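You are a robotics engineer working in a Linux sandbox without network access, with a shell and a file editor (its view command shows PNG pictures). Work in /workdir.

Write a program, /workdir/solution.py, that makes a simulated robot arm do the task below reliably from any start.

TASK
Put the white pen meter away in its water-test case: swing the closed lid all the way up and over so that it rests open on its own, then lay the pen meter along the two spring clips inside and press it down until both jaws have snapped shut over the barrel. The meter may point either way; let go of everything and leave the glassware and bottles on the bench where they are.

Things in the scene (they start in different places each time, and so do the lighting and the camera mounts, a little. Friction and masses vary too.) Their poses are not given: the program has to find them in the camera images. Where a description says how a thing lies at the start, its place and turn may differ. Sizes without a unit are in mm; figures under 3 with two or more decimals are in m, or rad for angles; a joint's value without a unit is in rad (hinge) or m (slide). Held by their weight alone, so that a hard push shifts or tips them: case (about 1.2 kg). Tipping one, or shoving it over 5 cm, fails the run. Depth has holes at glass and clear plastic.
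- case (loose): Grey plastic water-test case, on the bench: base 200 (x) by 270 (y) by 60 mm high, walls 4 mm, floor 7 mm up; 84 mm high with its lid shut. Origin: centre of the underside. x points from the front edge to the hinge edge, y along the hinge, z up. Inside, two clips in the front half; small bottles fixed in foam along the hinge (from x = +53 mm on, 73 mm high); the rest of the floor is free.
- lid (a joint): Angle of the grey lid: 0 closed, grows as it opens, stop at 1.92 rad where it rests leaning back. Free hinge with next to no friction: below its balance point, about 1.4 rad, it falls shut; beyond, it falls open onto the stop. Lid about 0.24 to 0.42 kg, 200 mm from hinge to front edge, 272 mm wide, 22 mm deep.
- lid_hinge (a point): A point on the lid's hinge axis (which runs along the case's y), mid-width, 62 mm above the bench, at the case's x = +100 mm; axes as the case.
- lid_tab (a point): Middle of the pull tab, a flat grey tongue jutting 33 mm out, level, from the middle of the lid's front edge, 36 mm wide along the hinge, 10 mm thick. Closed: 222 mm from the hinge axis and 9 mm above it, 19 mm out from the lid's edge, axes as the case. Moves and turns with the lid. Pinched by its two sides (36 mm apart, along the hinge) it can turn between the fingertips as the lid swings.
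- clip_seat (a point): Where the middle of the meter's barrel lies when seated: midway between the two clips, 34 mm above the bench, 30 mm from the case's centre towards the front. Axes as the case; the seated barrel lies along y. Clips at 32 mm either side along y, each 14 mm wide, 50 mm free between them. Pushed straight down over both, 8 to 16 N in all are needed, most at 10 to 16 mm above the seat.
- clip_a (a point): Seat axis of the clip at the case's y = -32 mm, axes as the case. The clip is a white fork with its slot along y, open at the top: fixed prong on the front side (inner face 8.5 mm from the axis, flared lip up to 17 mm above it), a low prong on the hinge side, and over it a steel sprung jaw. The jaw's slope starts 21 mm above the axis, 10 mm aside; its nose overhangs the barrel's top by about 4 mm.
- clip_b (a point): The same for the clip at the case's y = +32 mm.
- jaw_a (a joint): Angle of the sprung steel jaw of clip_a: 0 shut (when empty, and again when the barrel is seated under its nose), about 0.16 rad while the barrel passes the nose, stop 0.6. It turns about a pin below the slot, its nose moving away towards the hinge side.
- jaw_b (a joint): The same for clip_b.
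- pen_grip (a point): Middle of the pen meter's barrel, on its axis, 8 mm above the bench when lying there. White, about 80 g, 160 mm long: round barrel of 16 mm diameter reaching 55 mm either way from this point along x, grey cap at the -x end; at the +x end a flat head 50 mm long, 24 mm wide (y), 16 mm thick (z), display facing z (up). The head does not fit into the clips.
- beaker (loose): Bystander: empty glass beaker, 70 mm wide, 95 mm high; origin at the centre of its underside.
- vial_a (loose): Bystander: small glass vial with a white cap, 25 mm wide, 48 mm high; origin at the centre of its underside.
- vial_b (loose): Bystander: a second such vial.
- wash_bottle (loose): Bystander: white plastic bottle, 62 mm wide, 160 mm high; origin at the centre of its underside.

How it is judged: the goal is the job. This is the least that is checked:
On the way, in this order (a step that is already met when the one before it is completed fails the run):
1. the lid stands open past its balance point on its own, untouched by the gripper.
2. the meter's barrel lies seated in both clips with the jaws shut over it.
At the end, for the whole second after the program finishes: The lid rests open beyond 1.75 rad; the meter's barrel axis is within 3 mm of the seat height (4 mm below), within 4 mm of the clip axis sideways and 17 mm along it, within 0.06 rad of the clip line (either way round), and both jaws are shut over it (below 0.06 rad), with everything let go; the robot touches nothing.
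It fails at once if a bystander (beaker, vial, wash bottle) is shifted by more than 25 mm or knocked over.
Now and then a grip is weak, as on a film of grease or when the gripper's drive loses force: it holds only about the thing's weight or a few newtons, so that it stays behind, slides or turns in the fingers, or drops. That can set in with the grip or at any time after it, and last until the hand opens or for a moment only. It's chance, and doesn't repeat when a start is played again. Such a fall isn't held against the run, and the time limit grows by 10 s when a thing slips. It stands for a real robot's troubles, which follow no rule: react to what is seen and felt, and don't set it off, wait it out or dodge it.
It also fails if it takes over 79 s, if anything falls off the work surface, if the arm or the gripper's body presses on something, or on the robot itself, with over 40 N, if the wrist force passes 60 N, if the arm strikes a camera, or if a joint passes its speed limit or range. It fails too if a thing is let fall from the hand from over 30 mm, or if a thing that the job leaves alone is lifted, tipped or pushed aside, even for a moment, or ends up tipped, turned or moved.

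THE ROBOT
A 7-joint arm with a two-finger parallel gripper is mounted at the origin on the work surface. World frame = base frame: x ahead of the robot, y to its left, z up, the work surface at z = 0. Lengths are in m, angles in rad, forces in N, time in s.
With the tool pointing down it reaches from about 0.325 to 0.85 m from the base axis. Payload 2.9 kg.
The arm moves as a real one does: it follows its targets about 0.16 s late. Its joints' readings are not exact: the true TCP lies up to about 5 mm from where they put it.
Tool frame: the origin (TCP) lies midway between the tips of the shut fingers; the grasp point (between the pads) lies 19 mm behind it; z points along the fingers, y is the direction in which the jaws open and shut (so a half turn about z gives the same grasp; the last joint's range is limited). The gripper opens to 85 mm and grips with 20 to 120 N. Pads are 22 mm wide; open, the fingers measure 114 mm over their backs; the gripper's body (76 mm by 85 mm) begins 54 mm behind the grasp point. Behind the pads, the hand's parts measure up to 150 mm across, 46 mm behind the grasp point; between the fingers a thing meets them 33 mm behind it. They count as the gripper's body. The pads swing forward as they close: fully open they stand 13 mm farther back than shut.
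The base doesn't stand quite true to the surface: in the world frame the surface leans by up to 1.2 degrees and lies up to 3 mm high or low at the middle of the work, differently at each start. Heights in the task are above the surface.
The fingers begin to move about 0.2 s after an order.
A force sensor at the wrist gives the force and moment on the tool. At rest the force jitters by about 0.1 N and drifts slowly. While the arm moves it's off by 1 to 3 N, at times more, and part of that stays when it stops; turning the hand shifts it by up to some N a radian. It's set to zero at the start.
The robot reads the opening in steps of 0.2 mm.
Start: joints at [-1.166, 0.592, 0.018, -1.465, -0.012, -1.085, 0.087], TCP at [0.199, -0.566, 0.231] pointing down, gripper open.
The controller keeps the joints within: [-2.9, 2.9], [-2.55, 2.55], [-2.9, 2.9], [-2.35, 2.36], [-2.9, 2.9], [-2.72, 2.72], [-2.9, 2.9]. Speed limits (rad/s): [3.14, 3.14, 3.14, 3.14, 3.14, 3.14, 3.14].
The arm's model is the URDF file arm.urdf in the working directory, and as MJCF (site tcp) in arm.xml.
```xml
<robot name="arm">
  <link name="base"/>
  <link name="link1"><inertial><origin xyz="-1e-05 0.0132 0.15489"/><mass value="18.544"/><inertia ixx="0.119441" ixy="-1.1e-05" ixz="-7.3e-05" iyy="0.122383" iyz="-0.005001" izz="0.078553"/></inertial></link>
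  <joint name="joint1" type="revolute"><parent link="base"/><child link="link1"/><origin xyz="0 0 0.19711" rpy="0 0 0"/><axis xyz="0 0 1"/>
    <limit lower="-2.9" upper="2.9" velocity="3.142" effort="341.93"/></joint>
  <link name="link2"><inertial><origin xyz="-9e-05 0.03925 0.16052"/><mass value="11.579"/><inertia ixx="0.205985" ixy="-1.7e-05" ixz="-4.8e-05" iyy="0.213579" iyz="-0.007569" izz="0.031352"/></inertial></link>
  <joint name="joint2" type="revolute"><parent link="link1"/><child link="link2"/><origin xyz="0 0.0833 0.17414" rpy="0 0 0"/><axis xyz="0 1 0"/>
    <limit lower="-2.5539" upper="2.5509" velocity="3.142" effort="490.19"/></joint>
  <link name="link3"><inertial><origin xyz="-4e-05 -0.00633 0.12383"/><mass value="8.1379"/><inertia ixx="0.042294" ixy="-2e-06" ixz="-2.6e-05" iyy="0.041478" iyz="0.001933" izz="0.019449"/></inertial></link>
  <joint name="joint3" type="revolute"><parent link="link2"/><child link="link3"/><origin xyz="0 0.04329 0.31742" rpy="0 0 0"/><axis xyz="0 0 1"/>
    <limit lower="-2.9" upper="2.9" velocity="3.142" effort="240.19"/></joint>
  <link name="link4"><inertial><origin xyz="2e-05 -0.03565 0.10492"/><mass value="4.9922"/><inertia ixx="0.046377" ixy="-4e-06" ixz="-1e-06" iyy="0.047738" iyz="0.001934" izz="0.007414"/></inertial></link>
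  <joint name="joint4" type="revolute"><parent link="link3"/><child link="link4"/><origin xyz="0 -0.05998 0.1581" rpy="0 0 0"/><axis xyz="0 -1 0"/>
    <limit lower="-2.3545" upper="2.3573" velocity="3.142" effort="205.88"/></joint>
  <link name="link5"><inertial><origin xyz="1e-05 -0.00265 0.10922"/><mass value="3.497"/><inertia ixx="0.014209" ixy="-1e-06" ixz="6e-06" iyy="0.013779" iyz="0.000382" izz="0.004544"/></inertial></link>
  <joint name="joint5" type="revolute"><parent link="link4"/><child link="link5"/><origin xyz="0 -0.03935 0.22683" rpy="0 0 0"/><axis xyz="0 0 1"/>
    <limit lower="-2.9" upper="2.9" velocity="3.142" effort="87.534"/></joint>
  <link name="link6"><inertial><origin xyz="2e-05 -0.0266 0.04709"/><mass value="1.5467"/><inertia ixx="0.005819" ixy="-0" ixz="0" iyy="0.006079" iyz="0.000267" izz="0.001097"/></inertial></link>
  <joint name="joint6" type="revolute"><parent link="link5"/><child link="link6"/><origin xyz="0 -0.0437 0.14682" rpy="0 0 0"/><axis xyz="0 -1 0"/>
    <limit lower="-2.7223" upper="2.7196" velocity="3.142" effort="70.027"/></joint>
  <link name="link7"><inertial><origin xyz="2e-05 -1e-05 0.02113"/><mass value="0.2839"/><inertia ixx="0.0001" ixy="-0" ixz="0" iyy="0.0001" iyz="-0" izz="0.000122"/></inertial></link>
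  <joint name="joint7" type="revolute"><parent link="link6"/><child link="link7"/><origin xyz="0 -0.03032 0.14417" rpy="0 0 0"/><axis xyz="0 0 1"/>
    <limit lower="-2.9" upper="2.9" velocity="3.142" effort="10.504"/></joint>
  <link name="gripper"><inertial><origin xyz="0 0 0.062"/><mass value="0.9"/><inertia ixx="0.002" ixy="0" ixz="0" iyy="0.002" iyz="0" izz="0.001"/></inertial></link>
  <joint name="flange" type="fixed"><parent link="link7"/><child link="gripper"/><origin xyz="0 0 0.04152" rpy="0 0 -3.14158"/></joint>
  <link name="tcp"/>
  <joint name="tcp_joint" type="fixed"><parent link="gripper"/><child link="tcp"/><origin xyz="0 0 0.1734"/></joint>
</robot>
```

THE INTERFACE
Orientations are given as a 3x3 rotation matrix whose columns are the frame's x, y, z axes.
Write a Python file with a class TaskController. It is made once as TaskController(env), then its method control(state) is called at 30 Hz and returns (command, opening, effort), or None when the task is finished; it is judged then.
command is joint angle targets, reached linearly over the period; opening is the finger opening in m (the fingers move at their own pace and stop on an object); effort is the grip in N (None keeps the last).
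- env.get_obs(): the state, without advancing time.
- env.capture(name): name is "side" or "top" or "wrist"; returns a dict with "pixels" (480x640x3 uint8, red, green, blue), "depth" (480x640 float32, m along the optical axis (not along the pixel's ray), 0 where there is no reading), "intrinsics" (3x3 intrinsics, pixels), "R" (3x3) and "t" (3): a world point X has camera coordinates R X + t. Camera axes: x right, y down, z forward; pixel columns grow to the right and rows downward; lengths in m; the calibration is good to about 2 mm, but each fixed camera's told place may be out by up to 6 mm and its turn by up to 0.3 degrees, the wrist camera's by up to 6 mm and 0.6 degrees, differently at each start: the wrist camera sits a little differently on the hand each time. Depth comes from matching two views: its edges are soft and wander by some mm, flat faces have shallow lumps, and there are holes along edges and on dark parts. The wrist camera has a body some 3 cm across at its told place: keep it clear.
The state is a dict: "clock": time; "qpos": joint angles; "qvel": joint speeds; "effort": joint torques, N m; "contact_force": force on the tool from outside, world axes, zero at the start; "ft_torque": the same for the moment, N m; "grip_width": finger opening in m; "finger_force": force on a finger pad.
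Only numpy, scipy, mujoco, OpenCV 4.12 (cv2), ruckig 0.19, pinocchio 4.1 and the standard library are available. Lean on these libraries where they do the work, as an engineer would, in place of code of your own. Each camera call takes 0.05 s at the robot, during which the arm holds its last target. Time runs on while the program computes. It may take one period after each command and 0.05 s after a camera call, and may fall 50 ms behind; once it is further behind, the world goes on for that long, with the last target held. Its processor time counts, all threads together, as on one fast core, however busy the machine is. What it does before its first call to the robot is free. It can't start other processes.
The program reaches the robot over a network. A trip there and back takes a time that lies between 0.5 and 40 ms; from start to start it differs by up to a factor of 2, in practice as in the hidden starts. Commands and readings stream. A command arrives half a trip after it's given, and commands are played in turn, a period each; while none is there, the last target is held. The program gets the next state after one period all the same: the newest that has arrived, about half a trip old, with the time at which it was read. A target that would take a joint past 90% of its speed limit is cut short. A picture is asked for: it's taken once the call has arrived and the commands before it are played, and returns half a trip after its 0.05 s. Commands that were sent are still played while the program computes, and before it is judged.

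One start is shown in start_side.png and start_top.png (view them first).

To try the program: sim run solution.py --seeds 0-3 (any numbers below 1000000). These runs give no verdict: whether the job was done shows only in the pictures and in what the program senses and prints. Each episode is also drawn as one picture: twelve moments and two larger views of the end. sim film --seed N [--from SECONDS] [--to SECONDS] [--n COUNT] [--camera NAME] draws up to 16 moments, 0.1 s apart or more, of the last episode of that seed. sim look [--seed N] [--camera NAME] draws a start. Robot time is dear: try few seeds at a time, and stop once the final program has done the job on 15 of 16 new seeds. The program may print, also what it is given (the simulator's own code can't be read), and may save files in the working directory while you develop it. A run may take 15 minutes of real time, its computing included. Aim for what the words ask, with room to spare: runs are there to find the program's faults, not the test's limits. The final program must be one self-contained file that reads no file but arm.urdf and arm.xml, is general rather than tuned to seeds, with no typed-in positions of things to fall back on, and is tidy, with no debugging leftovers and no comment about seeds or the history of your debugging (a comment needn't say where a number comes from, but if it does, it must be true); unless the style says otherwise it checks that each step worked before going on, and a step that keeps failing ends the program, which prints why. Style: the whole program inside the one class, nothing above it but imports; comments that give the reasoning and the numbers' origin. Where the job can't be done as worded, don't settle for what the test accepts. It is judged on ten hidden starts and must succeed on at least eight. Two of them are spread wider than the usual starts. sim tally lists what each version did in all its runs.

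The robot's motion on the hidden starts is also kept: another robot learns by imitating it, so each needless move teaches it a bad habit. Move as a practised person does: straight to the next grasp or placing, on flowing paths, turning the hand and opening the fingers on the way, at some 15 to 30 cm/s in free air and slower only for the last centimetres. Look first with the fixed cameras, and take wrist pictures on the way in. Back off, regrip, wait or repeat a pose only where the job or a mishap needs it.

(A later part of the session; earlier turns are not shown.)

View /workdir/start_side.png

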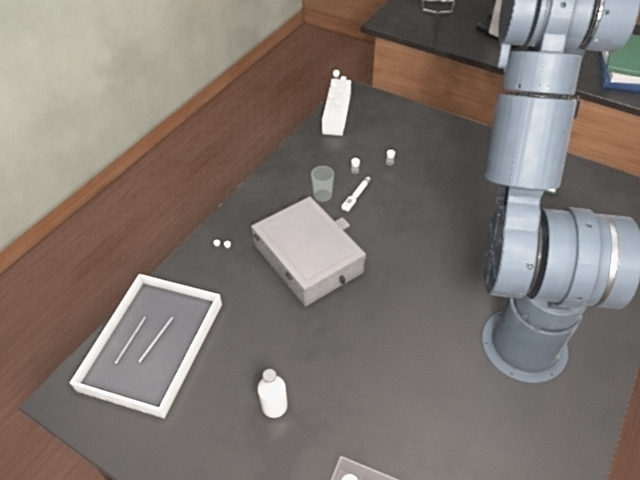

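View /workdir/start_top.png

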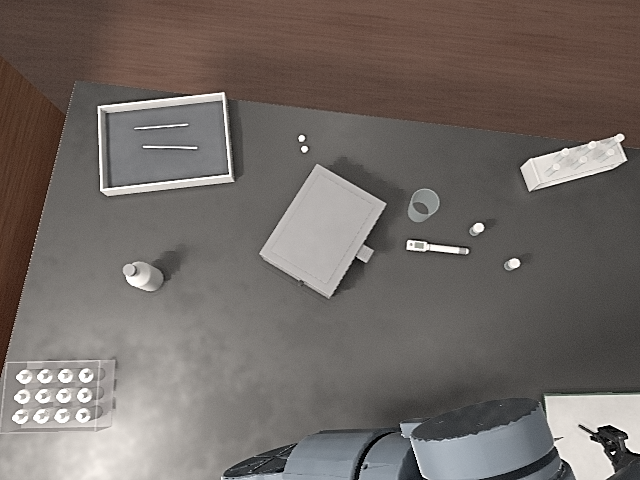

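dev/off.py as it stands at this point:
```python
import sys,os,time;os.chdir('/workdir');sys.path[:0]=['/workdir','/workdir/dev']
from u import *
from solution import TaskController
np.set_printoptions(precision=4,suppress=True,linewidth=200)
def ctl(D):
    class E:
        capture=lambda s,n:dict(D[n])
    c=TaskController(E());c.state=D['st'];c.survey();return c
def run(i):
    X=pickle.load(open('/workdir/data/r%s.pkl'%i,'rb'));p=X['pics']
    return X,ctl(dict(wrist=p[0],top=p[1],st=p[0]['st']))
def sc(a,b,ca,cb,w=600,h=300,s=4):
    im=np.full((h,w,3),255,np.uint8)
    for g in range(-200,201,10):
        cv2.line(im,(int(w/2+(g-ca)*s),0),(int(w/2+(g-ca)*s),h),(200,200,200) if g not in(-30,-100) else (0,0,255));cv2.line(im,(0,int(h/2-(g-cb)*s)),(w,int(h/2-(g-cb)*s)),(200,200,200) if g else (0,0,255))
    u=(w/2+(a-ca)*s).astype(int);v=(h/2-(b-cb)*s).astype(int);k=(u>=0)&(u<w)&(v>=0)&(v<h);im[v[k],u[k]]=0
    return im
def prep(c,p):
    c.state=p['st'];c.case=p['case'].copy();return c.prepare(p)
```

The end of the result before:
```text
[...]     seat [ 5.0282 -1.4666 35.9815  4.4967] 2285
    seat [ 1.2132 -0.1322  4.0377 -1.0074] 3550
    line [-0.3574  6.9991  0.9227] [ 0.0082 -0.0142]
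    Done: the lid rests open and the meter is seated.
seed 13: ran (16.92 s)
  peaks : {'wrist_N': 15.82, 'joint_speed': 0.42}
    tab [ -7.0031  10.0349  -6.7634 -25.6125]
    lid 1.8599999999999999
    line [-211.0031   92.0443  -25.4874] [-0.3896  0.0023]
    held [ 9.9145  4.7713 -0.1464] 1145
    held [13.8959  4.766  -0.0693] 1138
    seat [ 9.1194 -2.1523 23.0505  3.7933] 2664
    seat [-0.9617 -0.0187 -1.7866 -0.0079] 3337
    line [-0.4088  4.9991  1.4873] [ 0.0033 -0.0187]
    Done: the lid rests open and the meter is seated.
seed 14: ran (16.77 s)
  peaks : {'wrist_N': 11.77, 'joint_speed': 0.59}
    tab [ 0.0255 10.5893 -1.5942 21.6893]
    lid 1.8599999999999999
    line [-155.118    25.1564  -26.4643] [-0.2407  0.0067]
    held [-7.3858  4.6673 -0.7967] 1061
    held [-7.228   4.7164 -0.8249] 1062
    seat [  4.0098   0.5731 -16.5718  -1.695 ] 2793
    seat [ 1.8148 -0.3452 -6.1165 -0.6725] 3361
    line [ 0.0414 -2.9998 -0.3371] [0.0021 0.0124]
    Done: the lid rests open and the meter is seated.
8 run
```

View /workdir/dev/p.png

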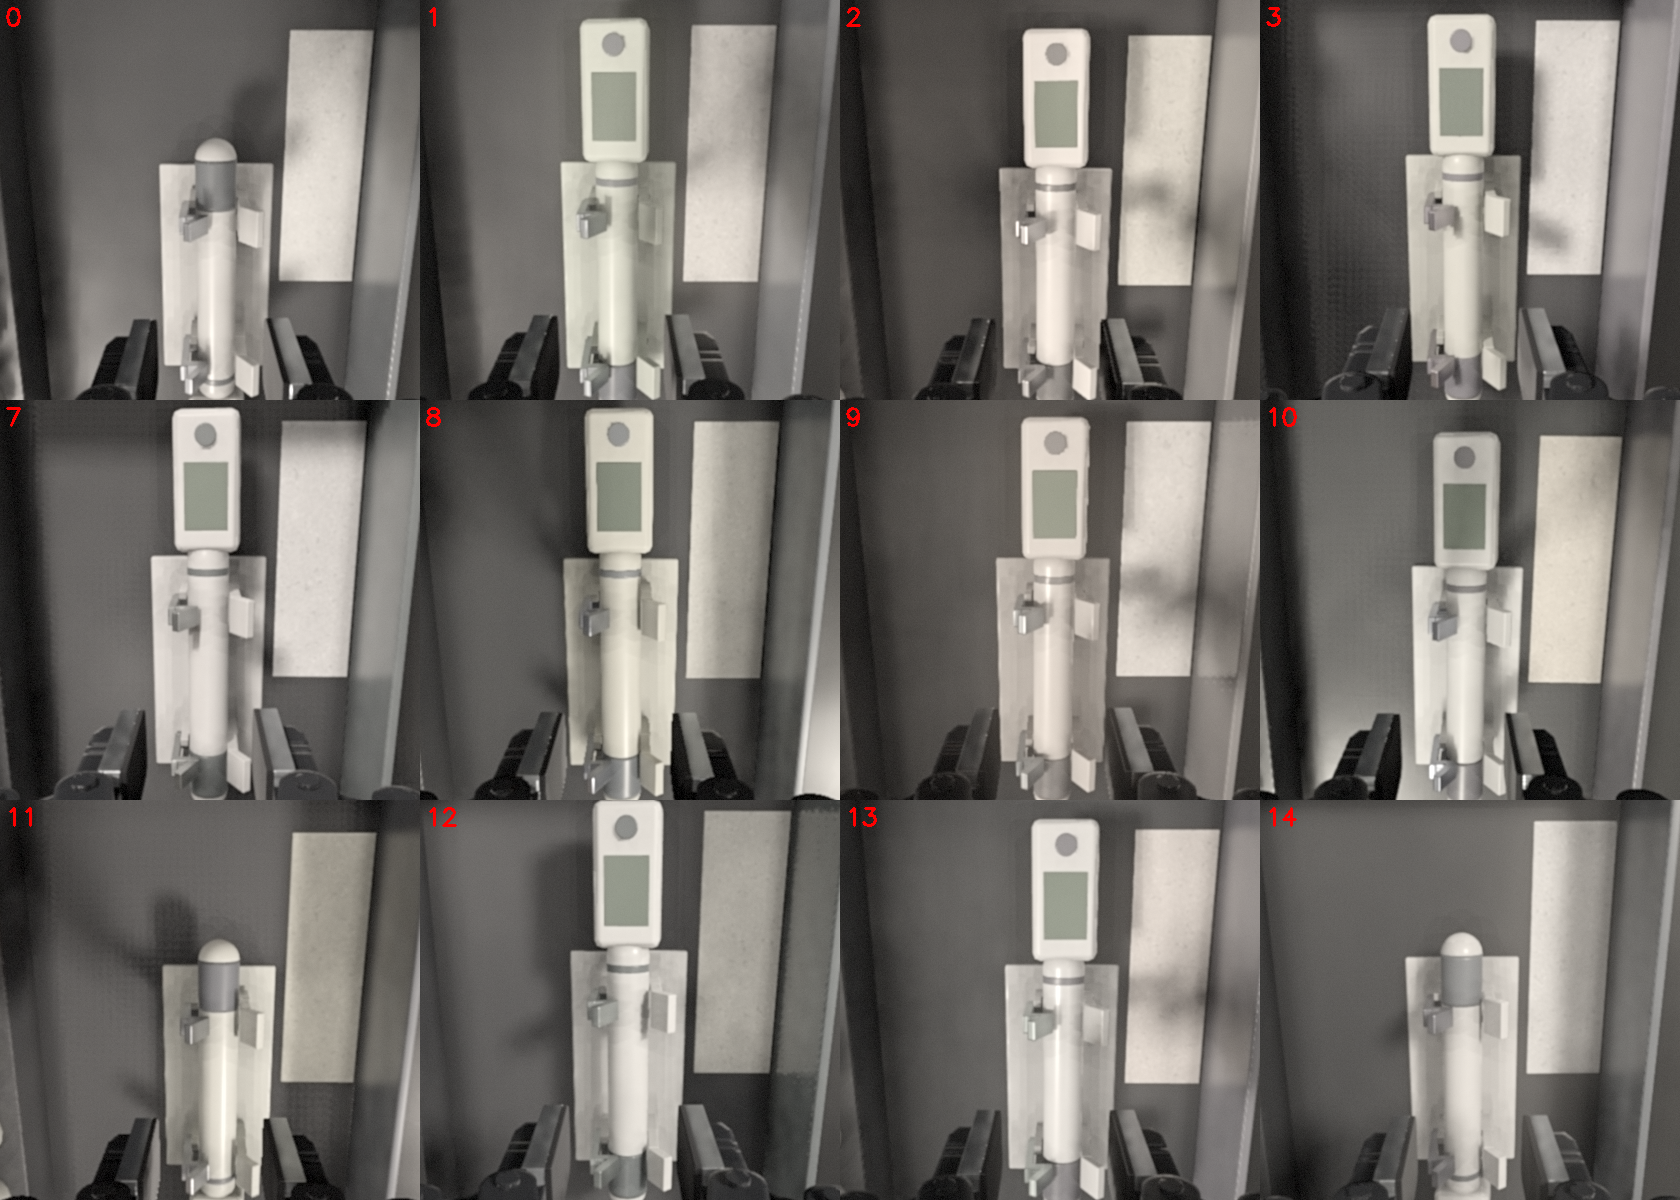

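```bash
cd /workdir; python - <<'E'
import sys;sys.path.insert(0,'dev')
from off import *
X=pickle.load(open('data/e5.pkl','rb'));P=X['pics'];c=ctl(dict(top=P[0],wrist=P[1],st=P[0]['st']))
p=P[5];Q=(c.camera_points(p)[(p['depth']>0)&(p['depth']<.15)]@c.eye_R+c.eye)*1000
rows=[np.hstack([sc(Q[:,1],-Q[:,2],0,40,900,450,5),sc(Q[:,0],-Q[:,2],0,40,700,450,5)])]
for sd in(7,13,11):
    X,c=run(sd);p=prep(c,X['pics'][-1]);c.case=X['case'];x,y,z=c.to_case(p['points']).T*1000;k=abs(x+30)<2.5
    rows.append(sc(y[k],z[k],0,40,1600,200,7))
cv2.imwrite('dev/v.png',np.vstack(rows))
E
```

View /workdir/dev/v.png

```text
spot 0.9328578
spot 0.89128184
spot 0.9132542
spot 0.91543686
```

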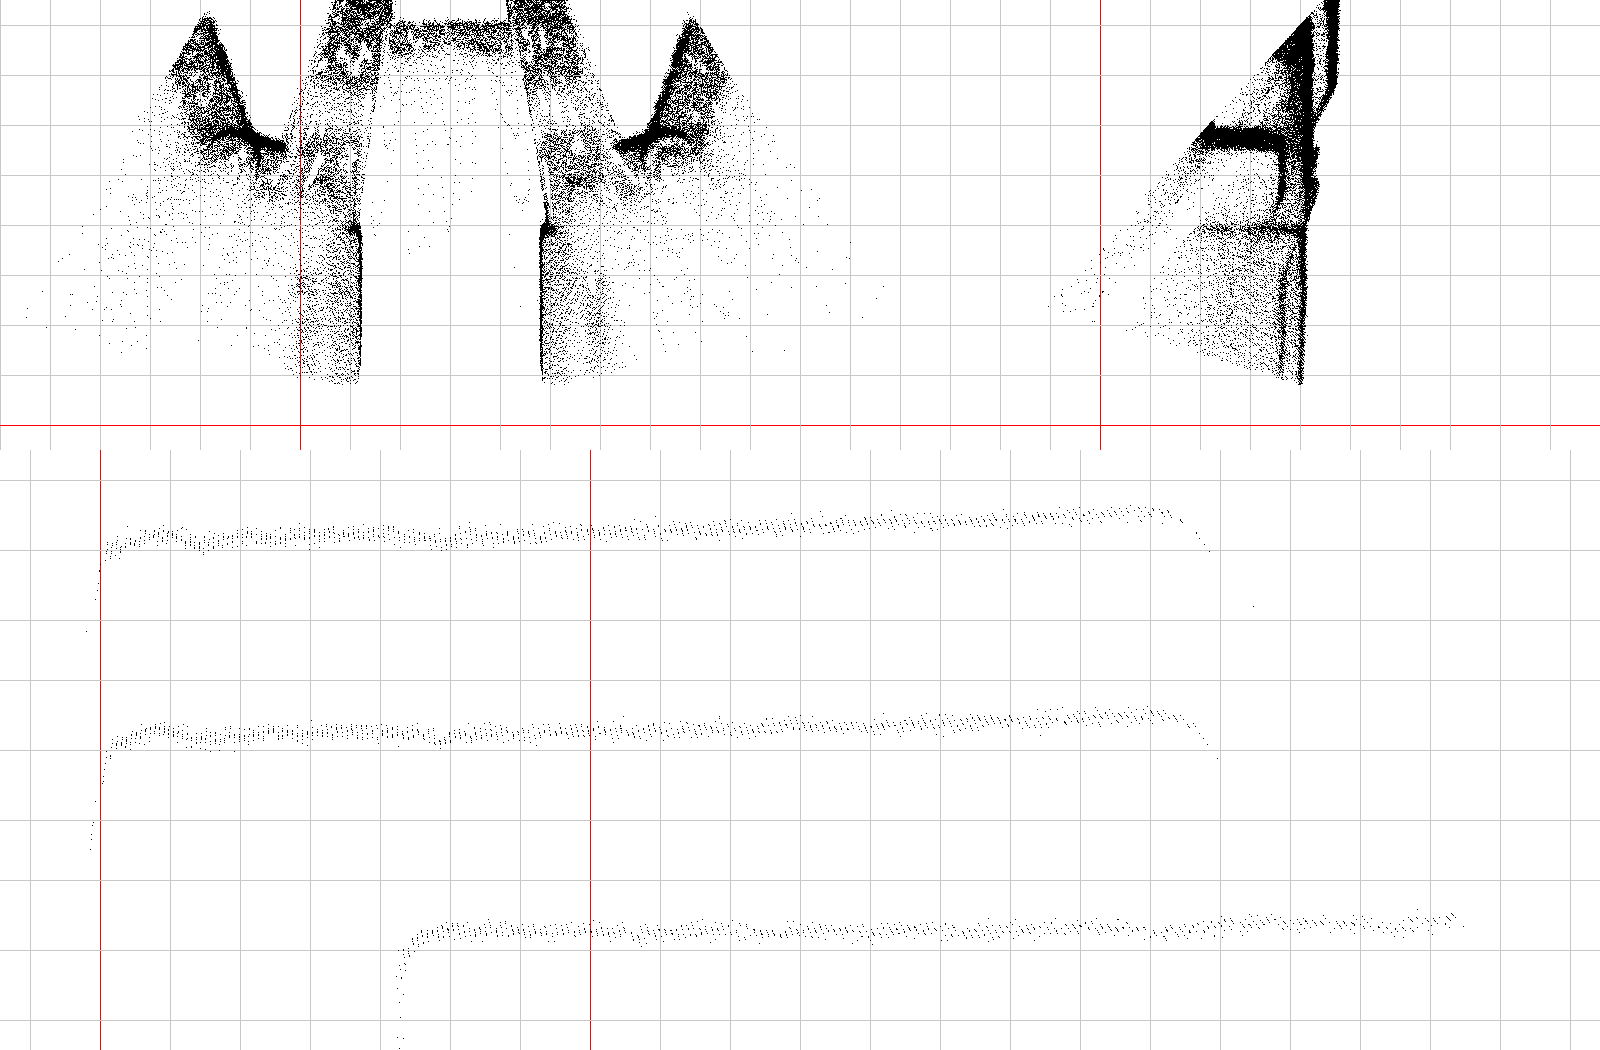

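```bash
cd /workdir; python - <<'E' | grep -v -e spot -e fit
import sys;sys.path.insert(0,'dev')
from off import *
def plane(x,y,z,k):
    A=np.c_[x[k],y[k],np.ones(k.sum())];b=z[k];w=np.array([0,0,np.median(b)])
    for g in(.003,.0015,.001): j=abs(A@w-b)<g;w=np.linalg.lstsq(A[j],b[j],rcond=None)[0]
    return w*1000
for sd in(0,1,2,3,7,8,9,10,11,12,13,14):
    X,c=run(sd);p=prep(c,X['pics'][-1]);c.case=X['case'];x,y,z=c.to_case(p['points']).T
    f=plane(x+.03,y,z-.007,(abs(z-.007)<.004)&(x>-.045)&(x<.045)&(abs(y)<.12)&((x>0)|(abs(y)>.05)))
    m,a=c.fit_pen(p,c.from_case(c.SEAT),c.case[3]+np.pi/2);a=a@c.case_axes()
    zz=(c.to_case(m)[2]-.034)*1000
    p=prep(c,X['pics'][2]);x,y,z=c.to_case(p['points']).T
    print(sd,'floor',f.round(1),'pen slope %.1f z %.1f'%(a[2]/a[1]*1000,zz),'tab-bench',plane(x+.12,y,z,abs(z)<.015).round(1))
E
```

```text
0 floor [2.9 7.2 0.1] pen slope 12.9 z 0.0 tab-bench [-1.1 -3.  -4.3]
1 floor [-4.5  8.2  0.6] pen slope 10.9 z 0.9 tab-bench [-1.2  2.7 -3.4]
2 floor [-11.2   7.2   0.9] pen slope 18.0 z 1.3 tab-bench [-4.4 12.5 -8.9]
3 floor [ 6.4  9.2 -0. ] pen slope 10.7 z -0.0 tab-bench [ 7.9  1.8 -0.7]
7 floor [-8.5 15.9  1.1] pen slope 26.2 z 1.6 tab-bench [ 2.  12.4  3.3]
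8 floor [-6.5  8.1  0.7] pen slope 18.7 z 0.9 tab-bench [ 3.6 11.4 -1.6]
9 floor [-4.4  1.9  0.3] pen slope 4.9 z 0.5 tab-bench [-6.3  9.9 -3.7]
10 floor [-3.   4.5  0.4] pen slope 4.0 z 0.2 tab-bench [-4.9 -0.5 -7.2]
11 floor [-12.7   5.2   0.9] pen slope 9.8 z 0.7 tab-bench [ 0.4 12.3 -6.2]
12 floor [-5.7  6.8  0.5] pen slope 14.2 z 0.9 tab-bench [-5.5  2.2 -0.1]
13 floor [-12.9   7.    1. ] pen slope 18.7 z 1.5 tab-bench [-10.2  17.4  -8.1]
14 floor [ 4.4  4.9 -0.1] pen slope 12.4 z -0.3 tab-bench [ 1.3  1.5 -1.6]
```

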